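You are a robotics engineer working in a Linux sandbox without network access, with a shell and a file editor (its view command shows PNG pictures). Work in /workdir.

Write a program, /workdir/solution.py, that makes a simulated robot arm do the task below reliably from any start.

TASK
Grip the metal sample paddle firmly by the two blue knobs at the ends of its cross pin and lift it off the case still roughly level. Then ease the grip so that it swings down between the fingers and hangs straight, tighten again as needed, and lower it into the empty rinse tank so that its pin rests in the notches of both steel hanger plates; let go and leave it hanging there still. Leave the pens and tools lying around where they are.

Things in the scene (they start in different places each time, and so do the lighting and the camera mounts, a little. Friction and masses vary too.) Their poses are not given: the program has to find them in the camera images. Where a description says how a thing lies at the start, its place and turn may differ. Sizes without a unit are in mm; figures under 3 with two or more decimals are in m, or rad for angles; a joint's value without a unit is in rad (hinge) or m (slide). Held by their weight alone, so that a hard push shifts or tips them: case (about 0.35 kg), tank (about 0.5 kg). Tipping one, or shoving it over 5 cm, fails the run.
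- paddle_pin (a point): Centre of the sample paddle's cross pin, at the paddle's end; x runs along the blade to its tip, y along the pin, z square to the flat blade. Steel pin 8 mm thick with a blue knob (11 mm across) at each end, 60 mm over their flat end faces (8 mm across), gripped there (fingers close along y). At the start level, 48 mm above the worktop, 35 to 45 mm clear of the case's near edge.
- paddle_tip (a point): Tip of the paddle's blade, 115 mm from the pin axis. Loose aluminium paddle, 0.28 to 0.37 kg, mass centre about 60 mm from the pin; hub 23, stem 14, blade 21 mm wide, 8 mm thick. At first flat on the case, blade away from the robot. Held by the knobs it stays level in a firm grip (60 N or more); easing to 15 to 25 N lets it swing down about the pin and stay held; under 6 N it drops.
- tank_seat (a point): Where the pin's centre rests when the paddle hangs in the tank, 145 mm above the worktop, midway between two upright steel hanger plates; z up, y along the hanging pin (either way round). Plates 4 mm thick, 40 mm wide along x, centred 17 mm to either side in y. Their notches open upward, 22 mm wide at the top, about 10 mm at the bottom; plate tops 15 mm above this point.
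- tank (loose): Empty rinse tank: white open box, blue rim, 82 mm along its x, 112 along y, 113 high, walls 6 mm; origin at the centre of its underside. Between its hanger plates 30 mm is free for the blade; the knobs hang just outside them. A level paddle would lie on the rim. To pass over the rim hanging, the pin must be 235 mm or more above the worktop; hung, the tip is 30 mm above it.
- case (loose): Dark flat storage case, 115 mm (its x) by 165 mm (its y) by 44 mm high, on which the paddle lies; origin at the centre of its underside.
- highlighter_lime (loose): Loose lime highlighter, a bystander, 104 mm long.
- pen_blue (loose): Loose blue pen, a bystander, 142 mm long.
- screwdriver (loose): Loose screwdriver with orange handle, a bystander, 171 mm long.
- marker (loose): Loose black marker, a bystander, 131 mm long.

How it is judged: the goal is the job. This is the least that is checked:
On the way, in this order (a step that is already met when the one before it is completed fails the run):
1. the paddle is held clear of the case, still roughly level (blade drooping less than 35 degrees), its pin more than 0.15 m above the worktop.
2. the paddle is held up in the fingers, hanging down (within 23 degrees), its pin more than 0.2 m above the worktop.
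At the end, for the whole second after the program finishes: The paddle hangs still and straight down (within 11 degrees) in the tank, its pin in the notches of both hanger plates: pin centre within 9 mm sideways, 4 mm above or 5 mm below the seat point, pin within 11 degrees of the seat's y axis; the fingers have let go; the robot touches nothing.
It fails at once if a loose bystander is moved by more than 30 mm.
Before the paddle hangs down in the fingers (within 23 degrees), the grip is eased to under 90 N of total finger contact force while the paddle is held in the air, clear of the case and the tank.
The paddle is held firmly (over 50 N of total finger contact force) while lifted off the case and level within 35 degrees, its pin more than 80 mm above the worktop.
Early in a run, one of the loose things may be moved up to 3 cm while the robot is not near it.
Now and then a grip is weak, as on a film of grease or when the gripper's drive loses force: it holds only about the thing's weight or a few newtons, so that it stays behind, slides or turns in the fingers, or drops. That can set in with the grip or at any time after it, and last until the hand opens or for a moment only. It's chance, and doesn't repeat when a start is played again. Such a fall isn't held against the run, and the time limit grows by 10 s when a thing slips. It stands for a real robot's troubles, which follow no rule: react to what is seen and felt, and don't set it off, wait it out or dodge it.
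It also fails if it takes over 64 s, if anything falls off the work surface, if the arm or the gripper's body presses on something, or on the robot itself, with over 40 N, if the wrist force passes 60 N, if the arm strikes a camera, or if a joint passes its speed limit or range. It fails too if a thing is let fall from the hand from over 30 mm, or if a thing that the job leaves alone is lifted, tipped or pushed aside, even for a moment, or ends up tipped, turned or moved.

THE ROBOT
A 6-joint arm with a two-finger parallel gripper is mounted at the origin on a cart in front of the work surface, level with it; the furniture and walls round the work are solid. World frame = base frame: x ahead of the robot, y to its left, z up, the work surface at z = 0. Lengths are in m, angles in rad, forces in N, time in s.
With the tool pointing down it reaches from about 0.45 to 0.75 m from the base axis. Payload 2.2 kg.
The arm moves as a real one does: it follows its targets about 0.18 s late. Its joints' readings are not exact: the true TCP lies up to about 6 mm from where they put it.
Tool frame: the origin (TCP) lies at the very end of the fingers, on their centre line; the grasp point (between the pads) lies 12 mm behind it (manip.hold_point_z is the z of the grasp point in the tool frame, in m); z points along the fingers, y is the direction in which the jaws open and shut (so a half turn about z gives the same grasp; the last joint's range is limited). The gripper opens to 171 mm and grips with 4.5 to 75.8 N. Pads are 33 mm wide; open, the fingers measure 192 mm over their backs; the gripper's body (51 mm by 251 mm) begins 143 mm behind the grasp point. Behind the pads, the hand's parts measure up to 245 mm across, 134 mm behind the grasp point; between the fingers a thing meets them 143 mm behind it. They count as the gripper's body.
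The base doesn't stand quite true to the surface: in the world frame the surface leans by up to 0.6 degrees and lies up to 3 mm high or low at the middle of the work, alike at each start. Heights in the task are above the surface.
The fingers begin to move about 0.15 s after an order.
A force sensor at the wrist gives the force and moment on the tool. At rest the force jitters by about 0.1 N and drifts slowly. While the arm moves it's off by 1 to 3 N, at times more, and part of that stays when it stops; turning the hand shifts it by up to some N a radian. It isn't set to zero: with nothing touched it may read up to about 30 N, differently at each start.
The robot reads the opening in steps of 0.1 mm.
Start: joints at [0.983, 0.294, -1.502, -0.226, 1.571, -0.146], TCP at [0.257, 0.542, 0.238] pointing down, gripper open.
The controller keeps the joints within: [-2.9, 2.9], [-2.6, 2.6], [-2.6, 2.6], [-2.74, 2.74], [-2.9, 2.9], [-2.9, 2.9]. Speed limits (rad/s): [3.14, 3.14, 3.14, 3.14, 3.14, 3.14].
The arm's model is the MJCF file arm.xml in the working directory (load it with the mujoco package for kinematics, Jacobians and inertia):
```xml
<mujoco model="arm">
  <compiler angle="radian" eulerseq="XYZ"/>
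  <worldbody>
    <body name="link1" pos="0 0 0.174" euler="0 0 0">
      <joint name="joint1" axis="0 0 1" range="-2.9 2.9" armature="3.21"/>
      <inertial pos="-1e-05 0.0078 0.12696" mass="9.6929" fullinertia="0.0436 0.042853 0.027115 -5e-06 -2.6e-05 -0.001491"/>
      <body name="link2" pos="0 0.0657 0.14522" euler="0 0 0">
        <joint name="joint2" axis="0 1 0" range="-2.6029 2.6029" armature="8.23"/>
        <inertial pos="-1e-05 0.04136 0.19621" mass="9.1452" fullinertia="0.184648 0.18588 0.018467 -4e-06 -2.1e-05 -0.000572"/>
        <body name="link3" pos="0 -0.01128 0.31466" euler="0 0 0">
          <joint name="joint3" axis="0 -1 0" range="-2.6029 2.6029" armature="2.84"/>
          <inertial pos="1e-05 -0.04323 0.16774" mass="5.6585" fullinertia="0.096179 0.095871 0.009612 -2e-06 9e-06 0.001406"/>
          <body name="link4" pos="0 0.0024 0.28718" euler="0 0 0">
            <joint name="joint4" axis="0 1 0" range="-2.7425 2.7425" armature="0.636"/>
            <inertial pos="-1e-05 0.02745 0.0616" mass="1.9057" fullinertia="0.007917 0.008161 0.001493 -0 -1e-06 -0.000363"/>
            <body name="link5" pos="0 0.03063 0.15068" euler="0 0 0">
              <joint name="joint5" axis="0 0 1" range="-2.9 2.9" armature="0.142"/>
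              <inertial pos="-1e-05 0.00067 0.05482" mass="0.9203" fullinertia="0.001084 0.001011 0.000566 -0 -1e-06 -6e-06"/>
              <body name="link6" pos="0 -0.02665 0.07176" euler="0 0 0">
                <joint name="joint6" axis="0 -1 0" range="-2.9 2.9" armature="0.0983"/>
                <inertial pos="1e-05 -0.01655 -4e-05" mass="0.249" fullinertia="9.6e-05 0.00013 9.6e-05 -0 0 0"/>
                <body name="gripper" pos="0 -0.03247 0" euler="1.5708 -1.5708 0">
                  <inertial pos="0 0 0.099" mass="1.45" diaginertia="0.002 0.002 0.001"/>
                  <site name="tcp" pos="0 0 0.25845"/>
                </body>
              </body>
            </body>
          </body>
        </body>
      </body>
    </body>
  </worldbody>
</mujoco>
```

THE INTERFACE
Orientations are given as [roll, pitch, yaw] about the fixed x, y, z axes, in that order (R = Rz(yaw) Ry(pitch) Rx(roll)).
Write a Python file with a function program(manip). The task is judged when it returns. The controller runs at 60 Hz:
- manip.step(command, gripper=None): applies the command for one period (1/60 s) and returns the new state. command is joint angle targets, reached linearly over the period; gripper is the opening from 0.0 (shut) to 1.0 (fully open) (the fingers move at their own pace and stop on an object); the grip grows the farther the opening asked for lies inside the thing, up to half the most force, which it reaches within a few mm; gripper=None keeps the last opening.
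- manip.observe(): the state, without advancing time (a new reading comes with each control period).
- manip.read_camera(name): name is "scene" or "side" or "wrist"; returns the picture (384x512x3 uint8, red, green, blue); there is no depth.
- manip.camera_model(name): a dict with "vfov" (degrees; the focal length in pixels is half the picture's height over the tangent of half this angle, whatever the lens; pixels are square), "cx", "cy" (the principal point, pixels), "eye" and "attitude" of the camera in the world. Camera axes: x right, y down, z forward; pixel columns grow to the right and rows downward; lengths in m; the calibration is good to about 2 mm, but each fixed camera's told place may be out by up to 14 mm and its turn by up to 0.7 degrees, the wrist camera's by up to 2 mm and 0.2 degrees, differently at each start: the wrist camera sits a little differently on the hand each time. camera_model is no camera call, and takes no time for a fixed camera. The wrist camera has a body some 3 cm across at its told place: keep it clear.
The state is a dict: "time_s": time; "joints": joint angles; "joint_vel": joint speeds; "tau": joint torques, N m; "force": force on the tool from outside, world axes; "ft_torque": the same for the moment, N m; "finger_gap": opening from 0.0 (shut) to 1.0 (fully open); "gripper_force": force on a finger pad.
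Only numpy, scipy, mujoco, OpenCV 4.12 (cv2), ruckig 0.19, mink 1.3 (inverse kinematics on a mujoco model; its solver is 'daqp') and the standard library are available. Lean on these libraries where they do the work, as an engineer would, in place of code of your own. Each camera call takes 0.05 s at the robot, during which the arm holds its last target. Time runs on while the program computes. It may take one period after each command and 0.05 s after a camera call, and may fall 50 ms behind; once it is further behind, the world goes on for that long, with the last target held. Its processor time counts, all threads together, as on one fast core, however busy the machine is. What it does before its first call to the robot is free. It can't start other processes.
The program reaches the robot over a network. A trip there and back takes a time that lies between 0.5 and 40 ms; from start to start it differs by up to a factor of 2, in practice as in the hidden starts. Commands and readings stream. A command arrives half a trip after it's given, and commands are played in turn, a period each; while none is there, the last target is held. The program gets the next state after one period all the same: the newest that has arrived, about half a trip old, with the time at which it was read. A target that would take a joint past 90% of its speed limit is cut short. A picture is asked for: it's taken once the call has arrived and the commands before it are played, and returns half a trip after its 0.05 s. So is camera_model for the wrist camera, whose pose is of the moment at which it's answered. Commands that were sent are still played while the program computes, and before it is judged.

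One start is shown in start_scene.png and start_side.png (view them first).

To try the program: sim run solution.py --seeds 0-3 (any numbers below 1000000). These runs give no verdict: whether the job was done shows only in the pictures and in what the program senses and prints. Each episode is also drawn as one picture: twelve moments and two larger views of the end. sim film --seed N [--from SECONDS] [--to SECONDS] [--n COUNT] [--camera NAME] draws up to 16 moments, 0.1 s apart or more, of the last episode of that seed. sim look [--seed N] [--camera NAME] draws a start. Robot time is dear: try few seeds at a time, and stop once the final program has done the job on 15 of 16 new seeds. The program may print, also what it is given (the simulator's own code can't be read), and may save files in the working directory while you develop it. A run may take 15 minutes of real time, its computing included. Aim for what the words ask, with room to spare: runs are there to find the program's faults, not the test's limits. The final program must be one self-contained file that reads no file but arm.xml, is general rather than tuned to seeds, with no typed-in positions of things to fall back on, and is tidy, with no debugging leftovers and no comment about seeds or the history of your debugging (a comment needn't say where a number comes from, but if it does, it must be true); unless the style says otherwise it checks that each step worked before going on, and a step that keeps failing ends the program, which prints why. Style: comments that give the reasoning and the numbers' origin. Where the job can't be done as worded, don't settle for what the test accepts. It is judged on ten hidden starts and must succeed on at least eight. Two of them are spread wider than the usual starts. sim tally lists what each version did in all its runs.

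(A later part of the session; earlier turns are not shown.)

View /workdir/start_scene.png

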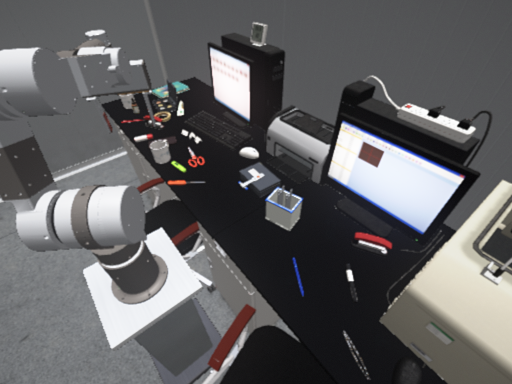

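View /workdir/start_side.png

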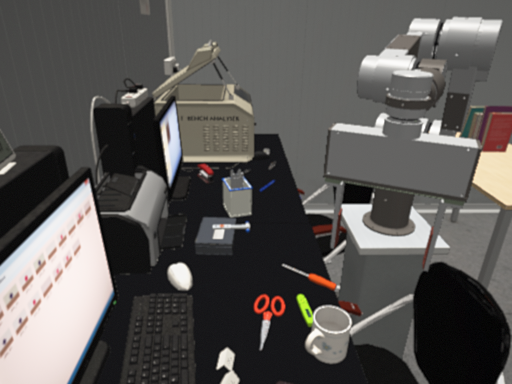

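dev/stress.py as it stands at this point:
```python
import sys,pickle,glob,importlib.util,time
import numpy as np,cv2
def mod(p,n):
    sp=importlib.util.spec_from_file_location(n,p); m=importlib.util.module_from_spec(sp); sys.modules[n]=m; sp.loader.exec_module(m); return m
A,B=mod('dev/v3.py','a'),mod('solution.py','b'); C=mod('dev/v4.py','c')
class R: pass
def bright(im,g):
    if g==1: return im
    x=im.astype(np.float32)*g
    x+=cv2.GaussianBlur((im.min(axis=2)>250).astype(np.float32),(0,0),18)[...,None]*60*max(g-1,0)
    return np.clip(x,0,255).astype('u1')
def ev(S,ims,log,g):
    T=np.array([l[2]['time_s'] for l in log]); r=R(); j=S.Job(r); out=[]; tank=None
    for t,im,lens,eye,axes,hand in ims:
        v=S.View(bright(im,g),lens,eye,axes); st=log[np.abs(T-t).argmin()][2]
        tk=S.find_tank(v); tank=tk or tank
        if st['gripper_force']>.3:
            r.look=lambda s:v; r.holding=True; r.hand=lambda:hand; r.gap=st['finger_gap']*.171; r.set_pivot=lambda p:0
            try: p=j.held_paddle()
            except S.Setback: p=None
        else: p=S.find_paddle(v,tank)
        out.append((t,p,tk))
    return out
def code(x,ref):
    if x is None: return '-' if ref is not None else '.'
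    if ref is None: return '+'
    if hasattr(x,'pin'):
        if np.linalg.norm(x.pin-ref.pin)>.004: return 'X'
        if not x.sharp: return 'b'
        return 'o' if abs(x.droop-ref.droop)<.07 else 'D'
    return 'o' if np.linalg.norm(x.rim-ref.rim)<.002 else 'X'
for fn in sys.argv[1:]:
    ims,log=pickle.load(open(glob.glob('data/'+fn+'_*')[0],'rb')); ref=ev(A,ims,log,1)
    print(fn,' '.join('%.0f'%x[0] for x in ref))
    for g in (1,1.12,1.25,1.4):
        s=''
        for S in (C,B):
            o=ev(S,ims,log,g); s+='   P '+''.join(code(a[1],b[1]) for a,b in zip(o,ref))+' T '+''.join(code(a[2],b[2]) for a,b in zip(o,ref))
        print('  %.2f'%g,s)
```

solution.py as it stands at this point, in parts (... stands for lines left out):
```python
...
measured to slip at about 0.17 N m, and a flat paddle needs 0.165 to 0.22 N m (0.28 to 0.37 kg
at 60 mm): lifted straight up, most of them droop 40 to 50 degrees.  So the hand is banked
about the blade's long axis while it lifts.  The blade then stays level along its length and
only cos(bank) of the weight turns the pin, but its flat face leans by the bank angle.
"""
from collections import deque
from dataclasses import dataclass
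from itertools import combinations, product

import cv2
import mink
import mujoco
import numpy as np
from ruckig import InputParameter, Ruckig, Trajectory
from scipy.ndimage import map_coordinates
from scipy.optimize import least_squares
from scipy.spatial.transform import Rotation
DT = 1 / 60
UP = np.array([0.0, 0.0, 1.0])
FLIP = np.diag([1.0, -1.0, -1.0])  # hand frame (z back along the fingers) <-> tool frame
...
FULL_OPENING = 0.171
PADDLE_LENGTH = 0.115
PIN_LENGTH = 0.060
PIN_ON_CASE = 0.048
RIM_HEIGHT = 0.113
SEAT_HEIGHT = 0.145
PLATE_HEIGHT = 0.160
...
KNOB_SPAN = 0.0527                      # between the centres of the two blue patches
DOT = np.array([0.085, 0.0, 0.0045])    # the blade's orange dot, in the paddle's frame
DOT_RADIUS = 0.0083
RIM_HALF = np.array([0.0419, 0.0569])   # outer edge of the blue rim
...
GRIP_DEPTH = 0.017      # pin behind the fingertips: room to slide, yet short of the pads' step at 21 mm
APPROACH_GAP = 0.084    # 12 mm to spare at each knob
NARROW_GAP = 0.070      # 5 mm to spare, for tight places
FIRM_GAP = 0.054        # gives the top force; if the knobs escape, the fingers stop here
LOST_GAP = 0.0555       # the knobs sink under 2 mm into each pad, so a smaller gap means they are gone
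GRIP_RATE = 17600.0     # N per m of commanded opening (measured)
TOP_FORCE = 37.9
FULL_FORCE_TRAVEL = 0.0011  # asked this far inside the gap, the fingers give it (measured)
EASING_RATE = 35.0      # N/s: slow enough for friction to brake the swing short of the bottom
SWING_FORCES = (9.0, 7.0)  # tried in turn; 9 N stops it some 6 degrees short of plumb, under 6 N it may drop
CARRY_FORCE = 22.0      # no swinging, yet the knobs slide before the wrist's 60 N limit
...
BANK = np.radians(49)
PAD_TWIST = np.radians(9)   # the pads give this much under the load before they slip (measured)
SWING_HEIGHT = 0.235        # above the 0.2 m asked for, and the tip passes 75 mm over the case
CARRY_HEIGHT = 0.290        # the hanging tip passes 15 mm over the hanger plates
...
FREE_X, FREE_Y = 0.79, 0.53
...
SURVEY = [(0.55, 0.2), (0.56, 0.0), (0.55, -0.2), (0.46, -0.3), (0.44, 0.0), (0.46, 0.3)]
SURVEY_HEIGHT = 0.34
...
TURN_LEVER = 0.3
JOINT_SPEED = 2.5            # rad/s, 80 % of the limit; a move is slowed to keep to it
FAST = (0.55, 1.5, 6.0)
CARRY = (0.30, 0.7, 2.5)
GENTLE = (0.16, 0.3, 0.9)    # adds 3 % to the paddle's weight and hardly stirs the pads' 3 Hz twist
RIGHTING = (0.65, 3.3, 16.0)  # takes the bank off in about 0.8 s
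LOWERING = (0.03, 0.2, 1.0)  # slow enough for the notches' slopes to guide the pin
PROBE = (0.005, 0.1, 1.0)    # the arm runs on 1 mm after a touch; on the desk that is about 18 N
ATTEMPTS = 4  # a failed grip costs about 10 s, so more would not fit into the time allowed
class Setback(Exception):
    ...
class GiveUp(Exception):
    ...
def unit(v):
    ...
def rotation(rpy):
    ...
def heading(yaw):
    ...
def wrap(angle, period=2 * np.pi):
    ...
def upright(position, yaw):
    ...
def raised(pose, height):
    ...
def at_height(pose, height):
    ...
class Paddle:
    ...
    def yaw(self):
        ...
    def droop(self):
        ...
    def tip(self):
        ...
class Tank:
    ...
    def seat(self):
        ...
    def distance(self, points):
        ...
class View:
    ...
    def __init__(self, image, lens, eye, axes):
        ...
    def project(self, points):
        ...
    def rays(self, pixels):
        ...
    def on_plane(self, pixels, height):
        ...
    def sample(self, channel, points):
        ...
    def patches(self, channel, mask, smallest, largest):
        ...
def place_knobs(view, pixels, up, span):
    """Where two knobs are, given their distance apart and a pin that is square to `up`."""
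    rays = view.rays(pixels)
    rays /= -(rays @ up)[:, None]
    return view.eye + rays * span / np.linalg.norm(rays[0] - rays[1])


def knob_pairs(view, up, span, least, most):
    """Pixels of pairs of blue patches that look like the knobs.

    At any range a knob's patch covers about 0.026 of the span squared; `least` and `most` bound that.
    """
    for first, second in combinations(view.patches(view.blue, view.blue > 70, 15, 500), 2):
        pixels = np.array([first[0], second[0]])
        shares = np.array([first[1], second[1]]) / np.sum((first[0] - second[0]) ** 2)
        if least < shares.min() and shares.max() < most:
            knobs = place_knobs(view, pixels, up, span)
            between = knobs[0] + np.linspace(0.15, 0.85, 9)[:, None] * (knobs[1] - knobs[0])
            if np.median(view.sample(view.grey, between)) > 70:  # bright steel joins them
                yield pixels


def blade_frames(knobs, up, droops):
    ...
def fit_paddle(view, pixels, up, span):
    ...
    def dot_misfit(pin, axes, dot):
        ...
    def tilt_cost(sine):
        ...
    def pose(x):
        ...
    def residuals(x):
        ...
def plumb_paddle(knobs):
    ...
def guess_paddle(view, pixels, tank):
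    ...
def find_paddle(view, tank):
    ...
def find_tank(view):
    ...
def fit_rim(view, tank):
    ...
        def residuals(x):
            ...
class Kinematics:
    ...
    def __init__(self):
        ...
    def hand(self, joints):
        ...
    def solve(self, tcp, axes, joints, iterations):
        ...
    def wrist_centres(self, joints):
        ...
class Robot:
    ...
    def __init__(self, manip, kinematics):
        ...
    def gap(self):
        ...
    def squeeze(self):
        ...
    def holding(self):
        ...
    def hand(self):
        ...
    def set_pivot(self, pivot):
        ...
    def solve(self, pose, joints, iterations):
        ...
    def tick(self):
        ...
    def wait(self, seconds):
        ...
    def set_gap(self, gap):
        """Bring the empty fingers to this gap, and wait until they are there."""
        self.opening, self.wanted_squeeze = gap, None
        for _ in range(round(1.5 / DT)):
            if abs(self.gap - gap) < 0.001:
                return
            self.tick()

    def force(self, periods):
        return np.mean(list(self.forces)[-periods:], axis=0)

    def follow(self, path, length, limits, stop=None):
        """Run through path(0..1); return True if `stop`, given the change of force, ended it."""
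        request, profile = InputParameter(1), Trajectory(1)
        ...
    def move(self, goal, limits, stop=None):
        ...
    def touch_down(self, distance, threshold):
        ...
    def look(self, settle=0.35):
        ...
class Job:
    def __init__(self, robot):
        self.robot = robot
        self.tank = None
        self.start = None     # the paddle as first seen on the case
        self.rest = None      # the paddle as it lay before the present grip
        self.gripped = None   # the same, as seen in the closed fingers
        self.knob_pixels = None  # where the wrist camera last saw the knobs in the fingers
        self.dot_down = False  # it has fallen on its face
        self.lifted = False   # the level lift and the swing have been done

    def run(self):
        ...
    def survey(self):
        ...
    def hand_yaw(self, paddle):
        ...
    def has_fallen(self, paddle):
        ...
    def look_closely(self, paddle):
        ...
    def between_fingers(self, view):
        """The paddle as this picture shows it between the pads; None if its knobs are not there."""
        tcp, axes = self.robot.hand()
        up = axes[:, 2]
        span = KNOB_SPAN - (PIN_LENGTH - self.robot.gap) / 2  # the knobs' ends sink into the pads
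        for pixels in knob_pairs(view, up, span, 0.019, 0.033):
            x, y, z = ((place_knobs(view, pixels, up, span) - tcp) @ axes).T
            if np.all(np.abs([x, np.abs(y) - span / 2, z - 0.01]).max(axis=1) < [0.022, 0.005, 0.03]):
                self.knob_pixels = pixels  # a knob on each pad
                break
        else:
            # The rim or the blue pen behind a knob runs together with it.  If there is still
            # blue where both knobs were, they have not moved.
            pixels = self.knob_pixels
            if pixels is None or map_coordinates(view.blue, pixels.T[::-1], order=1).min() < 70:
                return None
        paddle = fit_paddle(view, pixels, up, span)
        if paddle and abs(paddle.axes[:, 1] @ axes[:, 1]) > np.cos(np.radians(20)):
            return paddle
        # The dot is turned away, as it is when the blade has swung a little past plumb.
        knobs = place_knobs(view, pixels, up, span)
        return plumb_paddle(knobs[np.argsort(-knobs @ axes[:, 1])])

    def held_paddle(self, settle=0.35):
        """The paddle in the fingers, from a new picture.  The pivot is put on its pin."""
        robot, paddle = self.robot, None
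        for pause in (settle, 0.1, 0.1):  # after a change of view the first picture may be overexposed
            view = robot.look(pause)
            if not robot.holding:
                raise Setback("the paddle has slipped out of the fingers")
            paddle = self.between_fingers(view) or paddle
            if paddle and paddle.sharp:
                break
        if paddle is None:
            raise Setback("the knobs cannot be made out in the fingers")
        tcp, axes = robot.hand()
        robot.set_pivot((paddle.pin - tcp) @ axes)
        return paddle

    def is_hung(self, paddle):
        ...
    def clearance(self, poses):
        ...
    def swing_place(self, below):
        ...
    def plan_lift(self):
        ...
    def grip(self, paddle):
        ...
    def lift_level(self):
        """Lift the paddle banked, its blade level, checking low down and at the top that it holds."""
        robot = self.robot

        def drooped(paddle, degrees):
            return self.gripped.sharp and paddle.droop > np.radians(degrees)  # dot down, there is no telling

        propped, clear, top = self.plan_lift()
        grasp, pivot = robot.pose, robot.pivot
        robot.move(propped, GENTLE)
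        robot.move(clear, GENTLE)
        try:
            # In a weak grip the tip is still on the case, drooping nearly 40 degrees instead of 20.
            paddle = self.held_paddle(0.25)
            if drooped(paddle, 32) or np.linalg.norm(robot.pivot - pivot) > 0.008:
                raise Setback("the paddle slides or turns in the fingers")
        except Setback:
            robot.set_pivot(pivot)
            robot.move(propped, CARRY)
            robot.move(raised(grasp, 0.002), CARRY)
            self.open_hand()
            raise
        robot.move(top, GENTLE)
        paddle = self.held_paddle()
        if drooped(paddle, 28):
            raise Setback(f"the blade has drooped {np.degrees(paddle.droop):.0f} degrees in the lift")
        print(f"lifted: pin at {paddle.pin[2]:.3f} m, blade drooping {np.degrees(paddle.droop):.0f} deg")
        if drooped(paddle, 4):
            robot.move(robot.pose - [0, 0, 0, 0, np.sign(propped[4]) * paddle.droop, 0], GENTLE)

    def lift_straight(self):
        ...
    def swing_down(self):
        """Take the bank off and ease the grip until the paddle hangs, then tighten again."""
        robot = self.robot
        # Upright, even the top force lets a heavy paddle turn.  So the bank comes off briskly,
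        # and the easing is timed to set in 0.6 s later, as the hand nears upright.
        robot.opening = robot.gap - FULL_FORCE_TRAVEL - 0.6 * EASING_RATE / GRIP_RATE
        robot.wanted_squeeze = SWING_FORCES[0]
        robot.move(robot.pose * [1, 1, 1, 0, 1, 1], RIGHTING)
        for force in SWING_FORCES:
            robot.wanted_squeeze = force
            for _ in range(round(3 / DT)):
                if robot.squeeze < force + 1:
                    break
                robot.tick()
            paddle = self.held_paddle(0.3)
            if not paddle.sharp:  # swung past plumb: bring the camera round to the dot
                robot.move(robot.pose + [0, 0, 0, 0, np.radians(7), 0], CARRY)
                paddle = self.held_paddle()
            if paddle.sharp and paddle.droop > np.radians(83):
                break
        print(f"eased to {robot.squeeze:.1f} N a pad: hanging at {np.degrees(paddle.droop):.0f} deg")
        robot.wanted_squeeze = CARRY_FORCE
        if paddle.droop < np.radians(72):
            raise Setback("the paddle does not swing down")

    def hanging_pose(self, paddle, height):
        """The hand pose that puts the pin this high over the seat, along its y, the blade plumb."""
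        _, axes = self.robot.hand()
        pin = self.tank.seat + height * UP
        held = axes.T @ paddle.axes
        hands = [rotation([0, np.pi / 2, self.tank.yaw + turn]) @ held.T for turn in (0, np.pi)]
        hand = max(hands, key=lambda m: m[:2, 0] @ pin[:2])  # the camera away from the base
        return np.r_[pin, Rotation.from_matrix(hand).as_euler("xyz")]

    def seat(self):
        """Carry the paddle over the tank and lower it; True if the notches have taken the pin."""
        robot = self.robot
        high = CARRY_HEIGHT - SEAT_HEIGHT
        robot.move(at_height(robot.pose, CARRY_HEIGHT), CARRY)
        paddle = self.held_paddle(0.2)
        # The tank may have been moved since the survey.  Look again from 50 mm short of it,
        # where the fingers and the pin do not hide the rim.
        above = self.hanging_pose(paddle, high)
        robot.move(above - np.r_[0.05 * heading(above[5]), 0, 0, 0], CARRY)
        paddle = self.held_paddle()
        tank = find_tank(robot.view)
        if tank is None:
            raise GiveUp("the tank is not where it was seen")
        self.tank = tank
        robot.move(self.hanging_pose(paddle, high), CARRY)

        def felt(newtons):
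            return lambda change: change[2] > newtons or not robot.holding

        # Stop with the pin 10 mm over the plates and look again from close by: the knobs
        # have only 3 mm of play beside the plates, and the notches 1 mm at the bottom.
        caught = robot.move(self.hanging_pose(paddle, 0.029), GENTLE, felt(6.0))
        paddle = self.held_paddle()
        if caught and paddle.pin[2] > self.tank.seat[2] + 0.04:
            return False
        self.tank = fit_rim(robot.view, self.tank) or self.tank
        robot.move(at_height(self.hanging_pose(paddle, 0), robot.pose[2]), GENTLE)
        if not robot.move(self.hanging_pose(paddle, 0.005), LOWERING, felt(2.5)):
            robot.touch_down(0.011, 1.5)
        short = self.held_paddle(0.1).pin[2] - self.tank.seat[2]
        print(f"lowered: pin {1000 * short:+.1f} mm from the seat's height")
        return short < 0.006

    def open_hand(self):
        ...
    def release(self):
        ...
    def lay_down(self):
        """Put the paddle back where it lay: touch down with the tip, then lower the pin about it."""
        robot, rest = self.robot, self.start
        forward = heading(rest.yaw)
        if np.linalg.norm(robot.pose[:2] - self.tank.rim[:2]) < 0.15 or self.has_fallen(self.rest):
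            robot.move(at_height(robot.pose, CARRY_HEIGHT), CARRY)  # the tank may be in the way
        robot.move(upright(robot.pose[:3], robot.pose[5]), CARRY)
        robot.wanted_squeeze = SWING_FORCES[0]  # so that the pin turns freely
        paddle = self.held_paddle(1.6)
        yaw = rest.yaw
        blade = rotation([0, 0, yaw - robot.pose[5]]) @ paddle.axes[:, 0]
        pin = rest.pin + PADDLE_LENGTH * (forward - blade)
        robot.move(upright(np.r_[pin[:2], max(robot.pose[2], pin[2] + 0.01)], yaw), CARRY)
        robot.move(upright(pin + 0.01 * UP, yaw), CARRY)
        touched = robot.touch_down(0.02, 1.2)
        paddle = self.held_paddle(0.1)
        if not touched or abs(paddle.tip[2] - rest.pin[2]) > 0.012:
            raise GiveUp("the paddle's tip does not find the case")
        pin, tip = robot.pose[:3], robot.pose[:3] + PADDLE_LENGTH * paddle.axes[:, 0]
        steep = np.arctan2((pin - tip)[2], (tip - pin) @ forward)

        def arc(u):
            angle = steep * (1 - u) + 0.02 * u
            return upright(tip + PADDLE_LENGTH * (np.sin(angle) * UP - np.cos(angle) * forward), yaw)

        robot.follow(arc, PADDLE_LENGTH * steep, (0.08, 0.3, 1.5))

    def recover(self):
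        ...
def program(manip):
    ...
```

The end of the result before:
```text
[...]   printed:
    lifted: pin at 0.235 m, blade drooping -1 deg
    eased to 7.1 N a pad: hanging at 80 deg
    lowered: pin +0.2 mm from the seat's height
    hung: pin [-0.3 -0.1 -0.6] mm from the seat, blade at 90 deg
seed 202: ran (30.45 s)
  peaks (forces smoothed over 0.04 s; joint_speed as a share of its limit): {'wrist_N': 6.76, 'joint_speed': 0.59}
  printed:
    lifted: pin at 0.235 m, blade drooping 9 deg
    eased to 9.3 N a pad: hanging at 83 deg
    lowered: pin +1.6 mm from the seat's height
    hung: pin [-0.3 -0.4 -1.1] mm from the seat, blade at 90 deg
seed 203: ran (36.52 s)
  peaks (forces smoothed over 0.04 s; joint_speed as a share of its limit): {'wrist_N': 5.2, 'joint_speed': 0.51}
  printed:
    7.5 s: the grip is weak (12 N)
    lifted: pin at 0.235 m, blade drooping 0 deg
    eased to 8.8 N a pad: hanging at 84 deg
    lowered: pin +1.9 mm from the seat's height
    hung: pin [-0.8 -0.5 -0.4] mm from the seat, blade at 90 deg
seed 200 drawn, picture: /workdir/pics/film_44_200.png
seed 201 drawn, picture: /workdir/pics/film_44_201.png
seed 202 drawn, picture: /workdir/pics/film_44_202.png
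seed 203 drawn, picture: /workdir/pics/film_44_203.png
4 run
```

```bash
cd /workdir && sim run solution.py --seeds 204-207
```

View /workdir/pics/film_44_202.png

```text
seed 204: ran (30.96 s)
  peaks (forces smoothed over 0.04 s; joint_speed as a share of its limit): {'wrist_N': 4.82, 'joint_speed': 0.59}
  printed:
    lifted: pin at 0.235 m, blade drooping -1 deg
    eased to 8.9 N a pad: hanging at 84 deg
    lowered: pin -0.5 mm from the seat's height
    hung: pin [ 0.   0.  -0.8] mm from the seat, blade at 90 deg
seed 205: ran (29.8 s)
  peaks (forces smoothed over 0.04 s; joint_speed as a share of its limit): {'wrist_N': 5.23, 'joint_speed': 0.52}
  printed:
    lifted: pin at 0.235 m, blade drooping -1 deg
    eased to 8.9 N a pad: hanging at 84 deg
    lowered: pin -0.2 mm from the seat's height
    hung: pin [-0.1 -0.  -0.7] mm from the seat, blade at 90 deg
seed 206: ran (30.51 s)
  peaks (forces smoothed over 0.04 s; joint_speed as a share of its limit): {'wrist_N': 4.64, 'joint_speed': 0.51}
  printed:
    lifted: pin at 0.235 m, blade drooping -2 deg
    eased to 7.1 N a pad: hanging at 80 deg
    lowered: pin +0.8 mm from the seat's height
    hung: pin [-0.1  0.1  0.2] mm from the seat, blade at 90 deg
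seed 207: ran (31.27 s)
  peaks (forces smoothed over 0.04 s; joint_speed as a share of its limit): {'wrist_N': 5.05, 'joint_speed': 0.63}
  printed:
    lifted: pin at 0.235 m, blade drooping -1 deg
    eased to 8.8 N a pad: hanging at 84 deg
    lowered: pin -0.0 mm from the seat's height
    hung: pin [ 0.2  0.  -0.3] mm from the seat, blade at 90 deg
seed 204 drawn, picture: /workdir/pics/film_48_204.png
seed 205 drawn, picture: /workdir/pics/film_48_205.png
seed 206 drawn, picture: /workdir/pics/film_48_206.png
seed 207 drawn, picture: /workdir/pics/film_48_207.png
4 run
```

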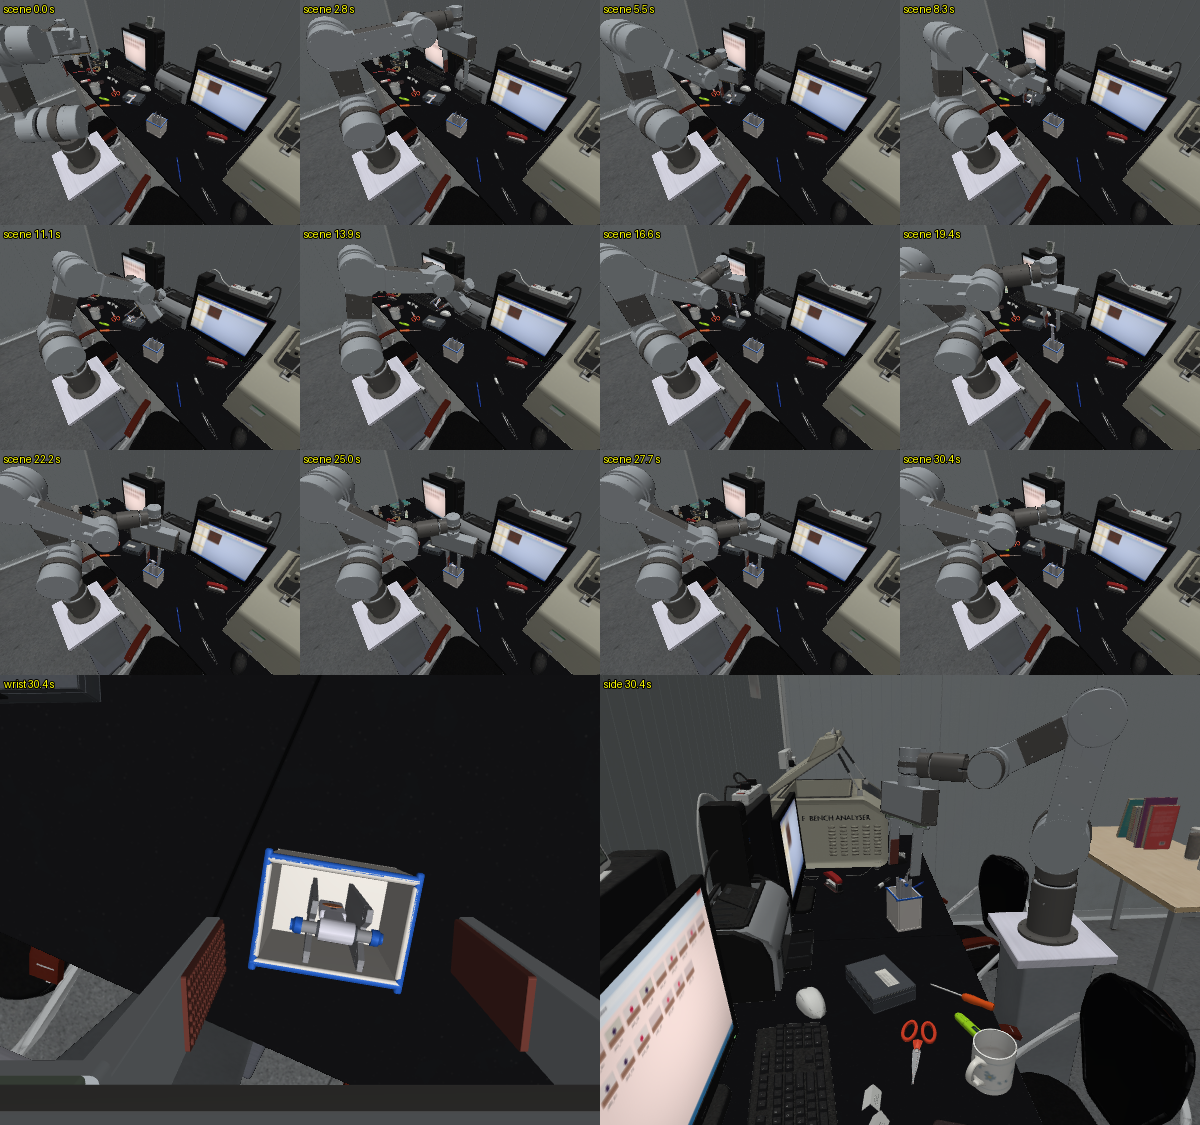

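```bash
cd /workdir && sim run solution.py --seeds 208-211
```

```text
seed 208: ran (56.81 s)
  peaks (forces smoothed over 0.04 s; joint_speed as a share of its limit): {'wrist_N': 26.13, 'joint_speed': 0.61}
  printed:
    13.5 s: the blade has drooped 90 degrees in the lift
    lifted: pin at 0.235 m, blade drooping -13 deg
    eased to 7.2 N a pad: hanging at 83 deg
    lowered: pin +4.9 mm from the seat's height
    hung: pin [-2.1  0.9 -0.3] mm from the seat, blade at 89 deg
seed 209: ran (32.2 s)
  peaks (forces smoothed over 0.04 s; joint_speed as a share of its limit): {'wrist_N': 5.89, 'joint_speed': 0.58}
  printed:
    lifted: pin at 0.235 m, blade drooping -2 deg
    eased to 7.1 N a pad: hanging at 81 deg
    lowered: pin -0.3 mm from the seat's height
    hung: pin [ 0. -0. -1.] mm from the seat, blade at 90 deg
seed 210: ran (30.17 s)
  peaks (forces smoothed over 0.04 s; joint_speed as a share of its limit): {'wrist_N': 5.18, 'joint_speed': 0.52}
  printed:
    lifted: pin at 0.235 m, blade drooping -2 deg
    eased to 7.1 N a pad: hanging at 82 deg
    lowered: pin -0.1 mm from the seat's height
    hung: pin [ 0.1  0.1 -0.4] mm from the seat, blade at 90 deg
seed 211: ran (30.11 s)
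  peaks (forces smoothed over 0.04 s; joint_speed as a share of its limit): {'wrist_N': 5.08, 'joint_speed': 0.5}
  printed:
    lifted: pin at 0.235 m, blade drooping -1 deg
    eased to 8.8 N a pad: hanging at 84 deg
    lowered: pin -0.2 mm from the seat's height
    hung: pin [ 0.1  0.1 -0.3] mm from the seat, blade at 90 deg
seed 208 drawn, picture: /workdir/pics/film_52_208.png
seed 209 drawn, picture: /workdir/pics/film_52_209.png
seed 210 drawn, picture: /workdir/pics/film_52_210.png
seed 211 drawn, picture: /workdir/pics/film_52_211.png
4 run
```

View /workdir/pics/film_52_208.png

```bash
cd /workdir && sim film --seed 208 --from 10 --to 40 --n 16 --camera wrist; sim film --seed 208 --from 10 --to 40 --n 16 --camera side
```

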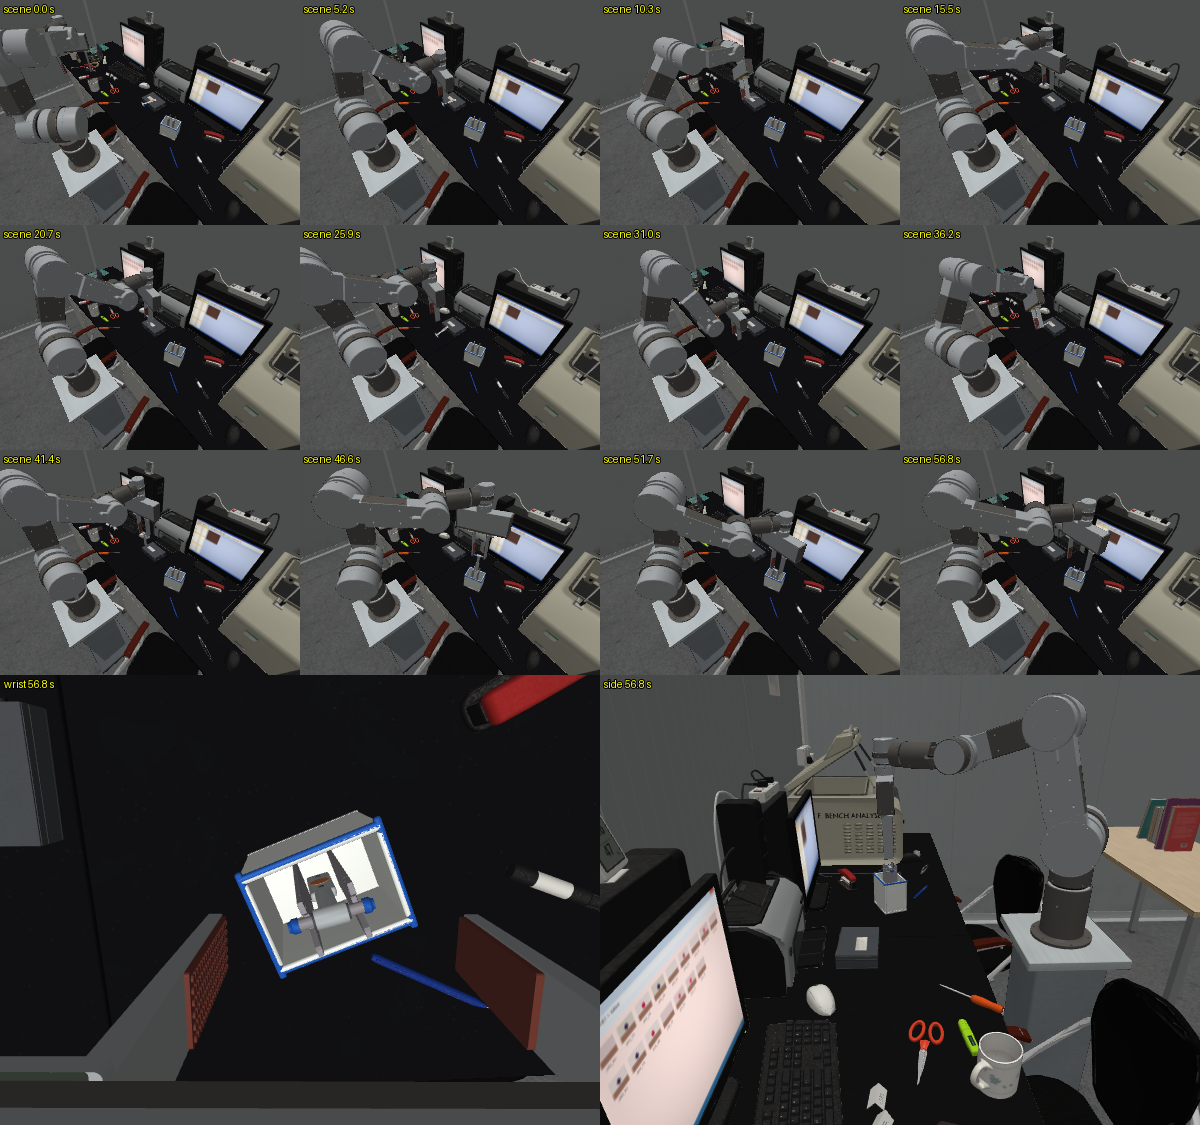

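```text
picture: /workdir/pics/part_6_208.png
picture: /workdir/pics/part_7_208.png
```

View /workdir/pics/part_6_208.png

View /workdir/pics/part_7_208.png

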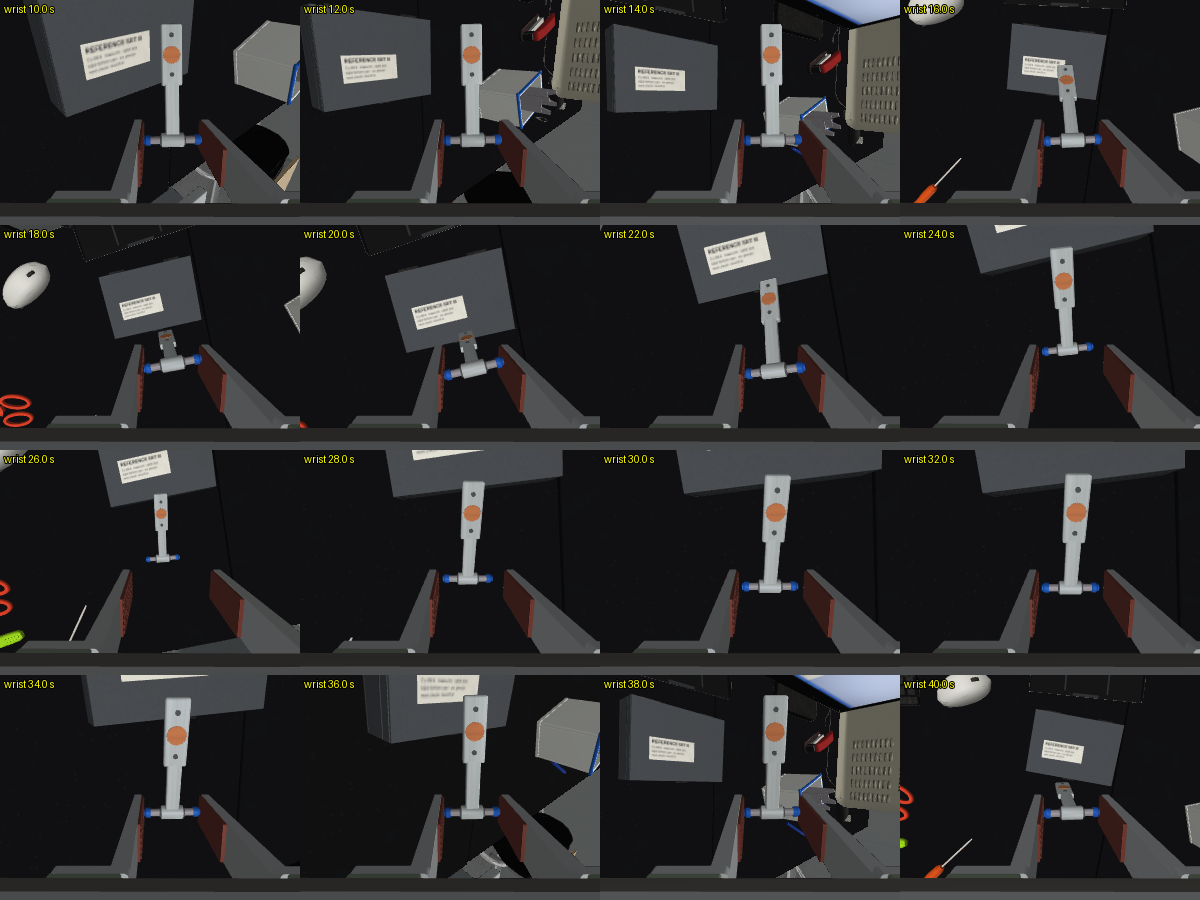

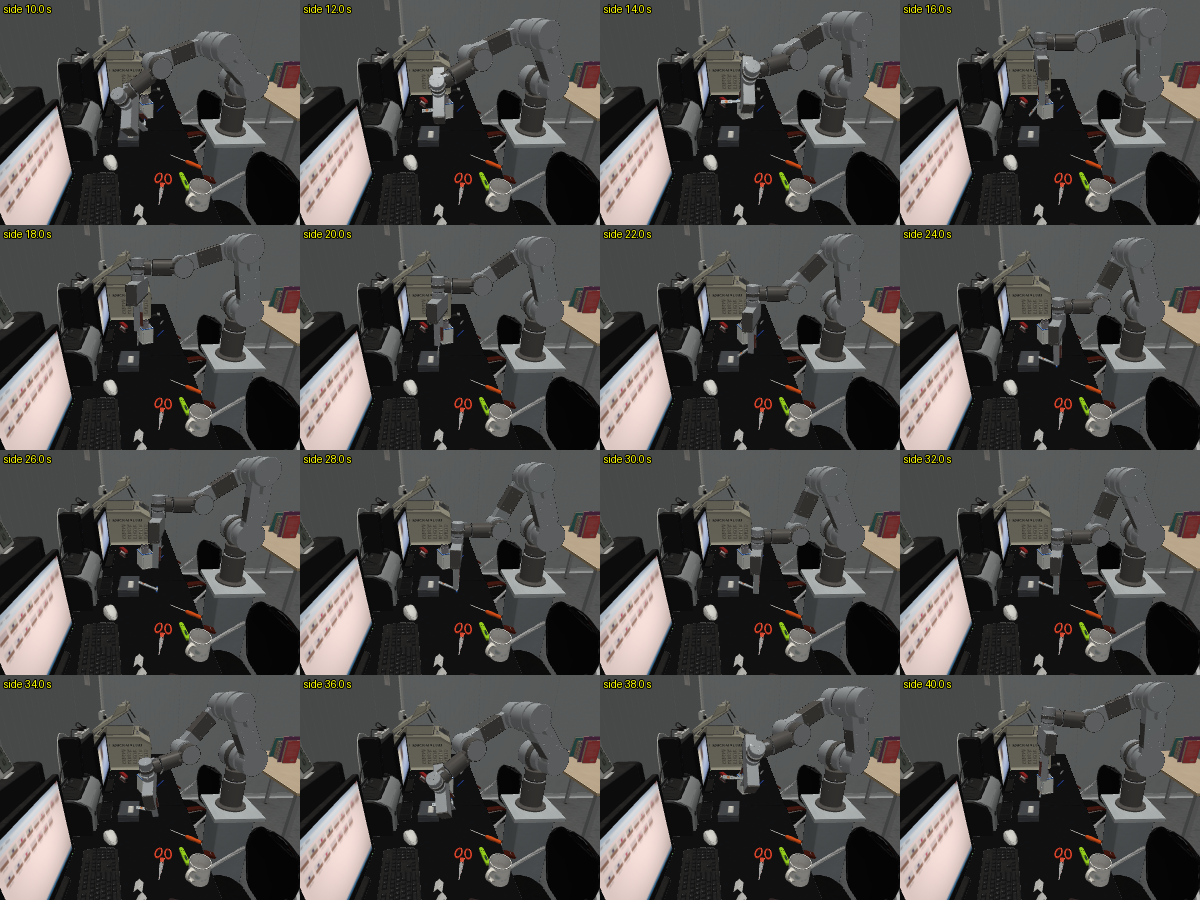

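```bash
cd /workdir && sim film --seed 208 --from 39 --to 56.5 --n 16 --camera wrist
```

View /workdir/pics/part_8_208.png

```text
picture: /workdir/pics/part_8_208.png
```

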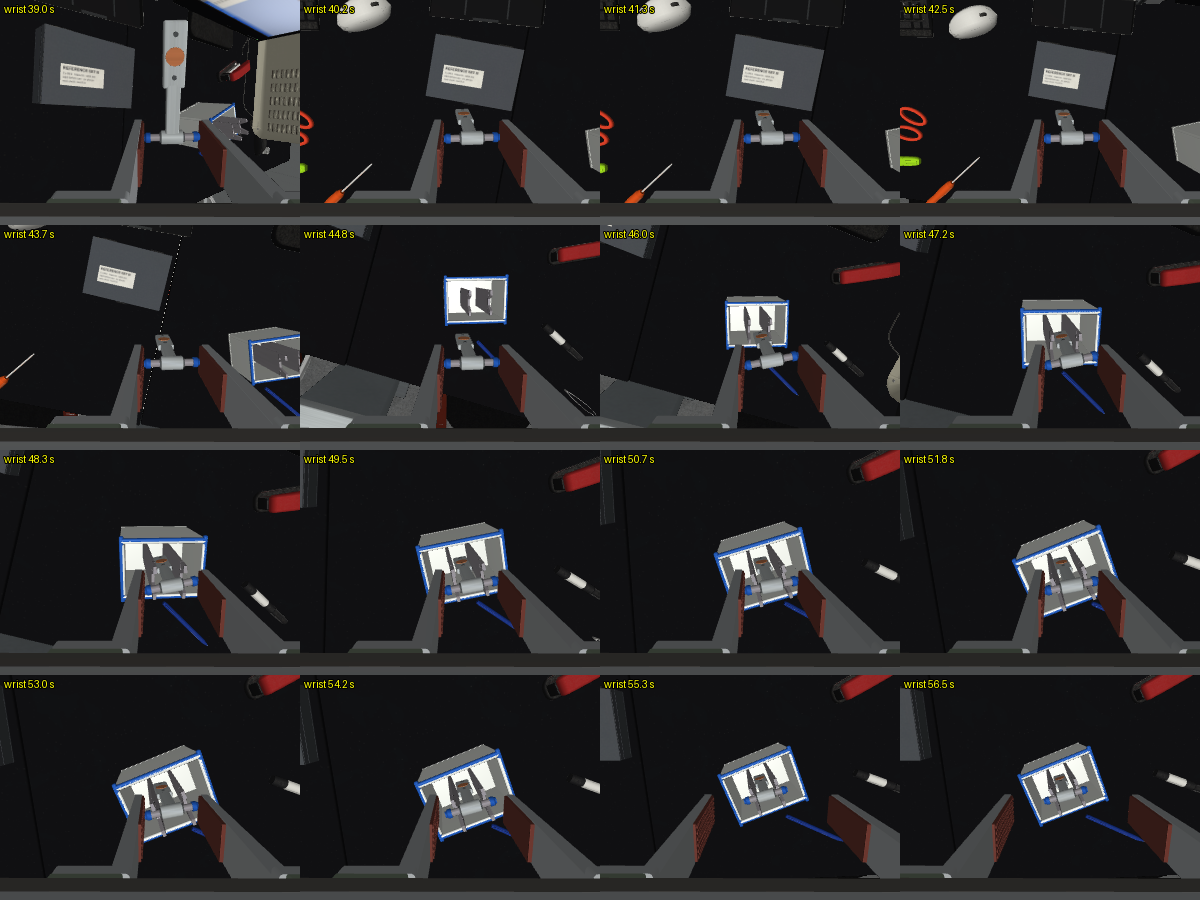

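```bash
cd /workdir && sim film --seed 208 --from 44.8 --to 46.3 --n 16 --camera wrist
```

View /workdir/pics/part_9_208.png

```text
picture: /workdir/pics/part_9_208.png
```

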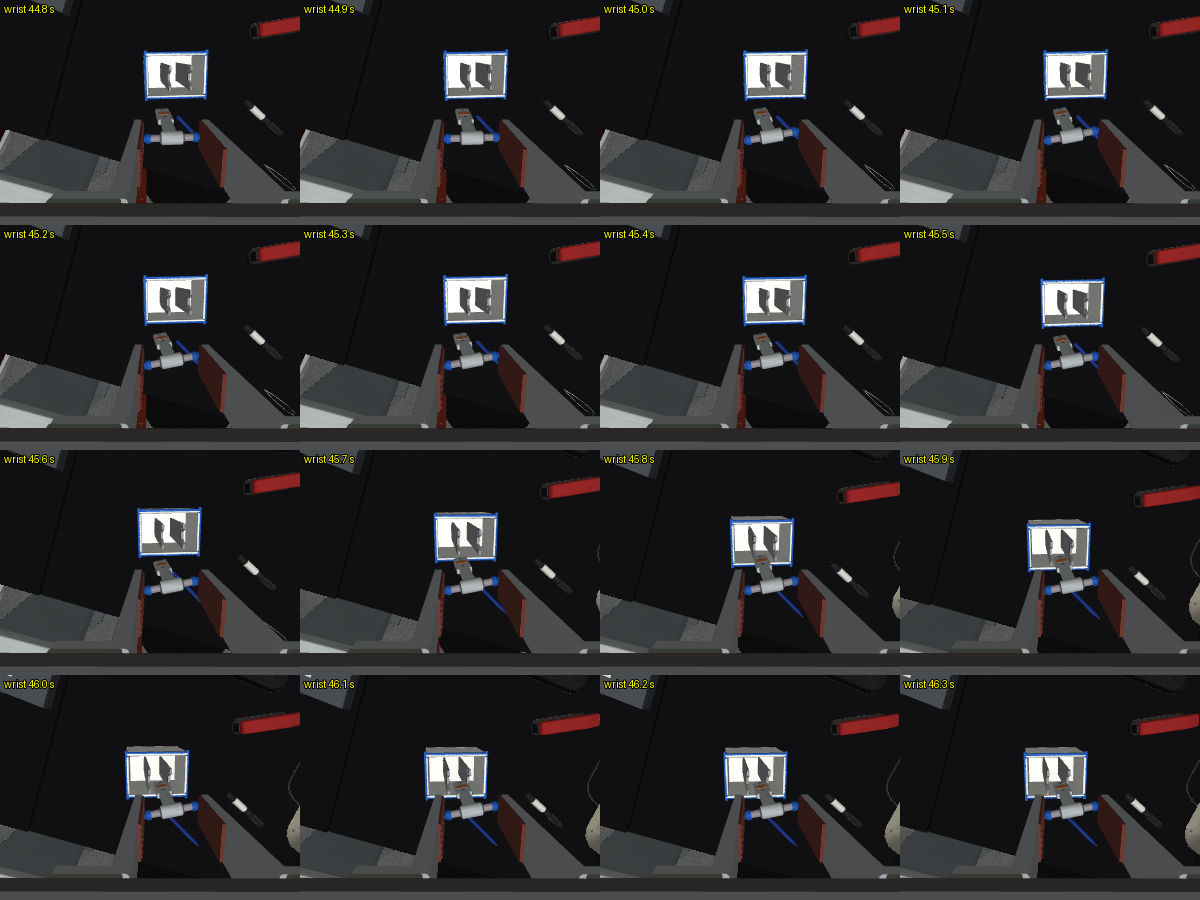

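```bash
cd /workdir && cp solution.py dev/v5.py && cat > dev/edit13.py <<'EOF'
s=open('solution.py').read()
def rep(a,b,n=1):
    global s
    assert s.count(a)==n,(s.count(a),a)
    s=s.replace(a,b)
def between(a,b,new):
    global s
    i=s.index(a); j=s.index(b,i)
    s=s[:i]+new+s[j:]
rep("from itertools import combinations, product","from itertools import chain, combinations, product")
between('def knob_pairs(','        pixels = np.array([first[0]','''def knob_pairs(view, up, span, least, most, thinnest=1):
    """Pixels of pairs of blue patches that look like the knobs.

    At any range a knob's patch covers about 0.026 of the span squared; `least` and `most` bound
    that.  Blue that is less than `thinnest` pixels wide is left out.
    """
    disc = cv2.getStructuringElement(cv2.MORPH_ELLIPSE, (thinnest, thinnest))
    mask = cv2.morphologyEx((view.blue > 70).astype(np.uint8), cv2.MORPH_OPEN, disc)
    for first, second in combinations(view.patches(view.blue, mask, 15, 500), 2):
''')
rep('''        for pixels in knob_pairs(view, up, span, 0.019, 0.033):
''','''        # The rim or the blue pen behind a knob runs together with it, but from afar they are
        # thinner than its 13 pixels.  Glare, though, can eat a knob thin, so that is tried too.
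        for pixels in chain(*(knob_pairs(view, up, span, 0.019, 0.030, thinnest) for thinnest in (9, 1))):
''')
rep('''            # The rim or the blue pen behind a knob runs together with it.  If there is still
            # blue where both knobs were, they have not moved.
            pixels = self.knob_pixels
''','''            pixels = self.knob_pixels  # if there is still blue where both were, they have not moved
''')
rep('''        robot.set_pivot((paddle.pin - tcp) @ axes)
''','''        robot.set_pivot((paddle.pin - tcp) @ axes)
        self.in_hand = axes.T @ paddle.axes
''')
rep('''        self.dot_down = False ''','''        self.in_hand = None   # the paddle's axes in the hand's frame, as last seen
        self.dot_down = False ''')
between('    def hanging_pose(','        hand = max(hands','''    def hanging_pose(self, height):
        """The hand pose that puts the pin this high over the seat, along its y, the blade plumb."""
        pin = self.tank.seat + height * UP
        hands = [rotation([0, np.pi / 2, self.tank.yaw + turn]) @ self.in_hand.T for turn in (0, np.pi)]
''')
s=s.replace("self.hanging_pose(paddle, ","self.hanging_pose(")
rep('''        paddle = self.held_paddle(0.2)
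        # The tank may''','''        self.held_paddle(0.2)
        # The tank may''')
rep('''        paddle = self.held_paddle()
        tank = find_tank''','''        self.held_paddle()
        tank = find_tank''')
rep('''    def force(self, periods):''','''    def ease(self, force):
        """Slacken the grip to this pad force, and wait until it is there."""
        self.opening, self.wanted_squeeze = max(self.opening, self.gap - FULL_FORCE_TRAVEL), force
        for _ in range(round(3 / DT)):
            if self.squeeze < force + 1:
                return
            self.tick()

    def force(self, periods):''')
between('''            robot.wanted_squeeze = force
''','            paddle = self.held_paddle(0.3)','''            robot.ease(force)
''')
between('        robot.wanted_squeeze = SWING_FORCES[0]  # so that','        blade = rotation(','''        robot.ease(SWING_FORCES[0])  # so that it hangs, and the pin turns freely
        paddle = self.held_paddle(0.5)
        yaw = rest.yaw + wrap(robot.pose[5] - paddle.yaw)  # the pin may sit askew in the fingers
''')
open('solution.py','w').write(s)
EOF
python dev/edit13.py && cat > dev/lines.py <<'EOF'
exec(open('dev/stress.py').read().split('for fn in sys.argv')[0].replace("dev/v3.py","dev/v5.py"))
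rng=np.random.default_rng(0)
res={}
for fn in ('r27','r26','r16','r17','r19','r21'):
    ims,log=pickle.load(open(glob.glob('data/'+fn+'_*')[0],'rb')); T=np.array([l[2]['time_s'] for l in log])
    for t,im,lens,eye,axes,hand in ims:
        st=log[np.abs(T-t).argmin()][2]
        if st['gripper_force']<5: continue
        r=R(); r.hand=lambda:hand; r.gap=st['finger_gap']*.171
        j=A.Job(r); ref=j.between_fingers(A.View(im,lens,eye,axes)); px=j.knob_pixels
        if ref is None or not ref.sharp: continue
        for w in (0,3,5,7,10):
            for k in range(1 if w==0 else 4):
                x=im.copy()
                if w:
                    c=px[rng.integers(2)]+rng.uniform(-5,5,2); a=rng.uniform(0,np.pi); d=np.array([np.cos(a),np.sin(a)])
                    m=np.zeros(im.shape[:2],'u1'); cv2.line(m,tuple((c-d*rng.uniform(0,30)).astype(int)),tuple((c+d*rng.uniform(8,40)).astype(int)),1,w-1)
                    f=im.astype(int); keep=(f.mean(2)>170)|(f[...,0]-f[...,2]>15)|(f[...,2]-f[...,0]>70)
                    x[(m>0)&~keep]=(45,110,225)
                for n,S in (('old',A),('new',B)):
                    j=S.Job(r); j.knob_pixels=px+rng.normal(0,.01,(2,2)); old=j.knob_pixels; p=j.between_fingers(S.View(x,lens,eye,axes))
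                    ang=np.degrees(np.arccos(np.clip((np.trace(p.axes.T@ref.axes)-1)/2,-1,1))) if p else 99
                    res.setdefault((w,n),[]).append((np.linalg.norm(p.pin-ref.pin)*1000 if p else 99,ang,j.knob_pixels is old))
for k,v in res.items():
    v=np.array(v); print(k,len(v),'pin mm p50/p95/max',np.percentile(v[:,0],[50,95,100]).round(1),'deg',np.percentile(v[:,1],[50,95,100]).round(1),'stale %.2f'%v[:,2].mean())
EOF
python dev/lines.py; python dev/stress.py r27 r16| cut -c1-140
```

```text
(0, 'old') 47 pin mm p50/p95/max [0. 0. 0.] deg [0. 0. 0.] stale 0.00
(0, 'new') 47 pin mm p50/p95/max [0.5 0.9 1.2] deg [0.1 1.  1.2] stale 0.00
(3, 'old') 188 pin mm p50/p95/max [ 0.1  3.2 18.6] deg [ 0.1  3.5 99.1] stale 0.13
(3, 'new') 188 pin mm p50/p95/max [0.6 1.  1.2] deg [0.1 1.1 1.5] stale 0.00
(5, 'old') 188 pin mm p50/p95/max [ 0.2  2.9 14.6] deg [ 0.1  3.2 75.4] stale 0.23
(5, 'new') 188 pin mm p50/p95/max [0.6 1.2 1.6] deg [0.2 1.1 1.7] stale 0.00
(7, 'old') 188 pin mm p50/p95/max [ 0.1  1.9 14.6] deg [ 0.   1.3 22.9] stale 0.44
(7, 'new') 188 pin mm p50/p95/max [0.6 1.3 3.6] deg [0.2 1.3 7.3] stale 0.01
(10, 'old') 188 pin mm p50/p95/max [ 0.   1.5 10.2] deg [ 0.   1.6 17.5] stale 0.57
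(10, 'new') 188 pin mm p50/p95/max [ 0.5  1.3 10.2] deg [ 0.1  1.7 17.5] stale 0.34
r27 2 3 5 7 9 12 15 18 19 22 25 29 30 31 31 31
  1.00    P ..oooooooooooooo T ooo......oo++ooo   P ..oooooooooobbbb T ooo......oo.+ooo
  1.12    P ..Xoooo-oobb-bbb T ooo......oo..ooo   P ..booooboobb-bbb T ooo......oo++ooo
  1.25    P ..Xoooo-bbbb---- T ooo......o-..ooo   P ..Xoooo-obbbbbbb T ooo......oo..ooo
  1.40    P ..Xoooo--bbb---- T o--......o-..---   P ..Xoooo-bbbb---- T ooo......o-..-oo
r16 2 3 6 7 11 14 16 17 19 20 23 23 26 28 28 28 29
  1.00    P o.ooooooooooooooo T .o......ooo..oooo   P o.ooooooooooooooo T .o......ooo..oooo
  1.12    P o.ooooooooooooooo T .o......ooo..oooo   P o.ooooooooooooooo T .o......ooo..oooo
  1.25    P X.ooooooooooo-ooo T .-......ooo..-ooo   P X.ooooooooooobooo T .o......ooo..oooo
  1.40    P X.ooooooooooo---- T .-......oo-..--oo   P X.ooooooooooo-b-- T .-......ooo..-ooo
```

```bash
cd /workdir && cat > dev/bias.py <<'EOF'
exec(open('dev/stress.py').read().split('for fn in sys.argv')[0].replace("dev/v3.py","dev/v5.py"))
d=[]
for fn in ('r27','r26','r16','r17','r19','r21'):
    ims,log=pickle.load(open(glob.glob('data/'+fn+'_*')[0],'rb')); T=np.array([l[2]['time_s'] for l in log])
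    for t,im,lens,eye,axes,hand in ims:
        st=log[np.abs(T-t).argmin()][2]
        if st['gripper_force']<5: continue
        r=R(); r.hand=lambda:hand; r.gap=st['finger_gap']*.171
        a,b=(S.Job(r).between_fingers(S.View(im,lens,eye,axes)) for S in (A,B))
        if a and b: d.append((b.pin-a.pin)@hand[1]*1000)
print(np.mean(d,0).round(2),np.std(d,0).round(2))
EOF
python dev/bias.py; echo "dict(phase='lift_level',delay=4.6,dur=0.9,gap=0.0593)" > dev/cfg.txt; sim run dev/wrap.py --seeds 208; echo '{}' > dev/cfg.txt
```

```text
[ 0.15 -0.01  0.49] [0.11 0.03 0.24]
seed 208: ran (50.89 s, 0.05 s of it while the program computed)
  peaks (forces smoothed over 0.04 s; joint_speed as a share of its limit): {'wrist_N': 3.59, 'joint_speed': 0.45}
  printed:
    3.2 survey done [527.2 102.   45.9] [-13.7   8.6] tank [ 523.3 -198.4  117. ] 20.5
    5.4 look_closely done [526.8 100.   49. ] [-14.4   2.4] tank [ 523.3 -198.4  117. ] 20.5
      7.2 held z 0.049 droop 0.8 lean 0.1 pivot [ 0.4 -1.9 17.2] gap 58.8 F 37.9 rpy [  0.    0.  -14.4]
    7.2 grip done None
      10.8 held z 0.124 droop 19.1 lean -43.5 pivot [ 0.3 -1.9 17.1] gap 58.8 F 37.9 rpy [-45.   13.  -14.4]
    13.1 s: the paddle has slipped out of the fingers
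    20.5 survey done [580.8 -26.3  57.7] [166.  -0.] tank [ 523.3 -198.4  117. ] 20.5
    20.5 recover done [580.8 -26.3  57.7] [166.  -0.] tank [ 523.3 -198.4  117. ] 20.5
    22.9 s: the paddle is not where it was seen
    30.2 survey done [580.8 -26.3  57.7] [165.9  -0. ] tank [ 523.3 -198.4  117. ] 20.5
    30.2 recover done [580.8 -26.3  57.7] [165.9  -0. ] tank [ 523.3 -198.4  117. ] 20.5
    32.6 s: the paddle is not where it was seen
    39.9 survey done [580.8 -26.3  57.6] [166.  -0.] tank [ 523.3 -198.4  117. ] 20.5
    39.9 recover done [580.8 -26.3  57.6] [166.  -0.] tank [ 523.3 -198.4  117. ] 20.5
    42.3 s: the paddle is not where it was seen
    49.5 survey done [580.8 -26.3  57.6] [166.  -0.] tank [ 523.3 -198.4  117. ] 20.5
    49.5 recover done [580.8 -26.3  57.6] [166.  -0.] tank [ 523.3 -198.4  117. ] 20.5
    stopped: the paddle is not hung after 4 attempts
    /workdir/data/r28_638.pkl
seed 208 drawn, picture: /workdir/pics/film_53_208.png
1 run
```

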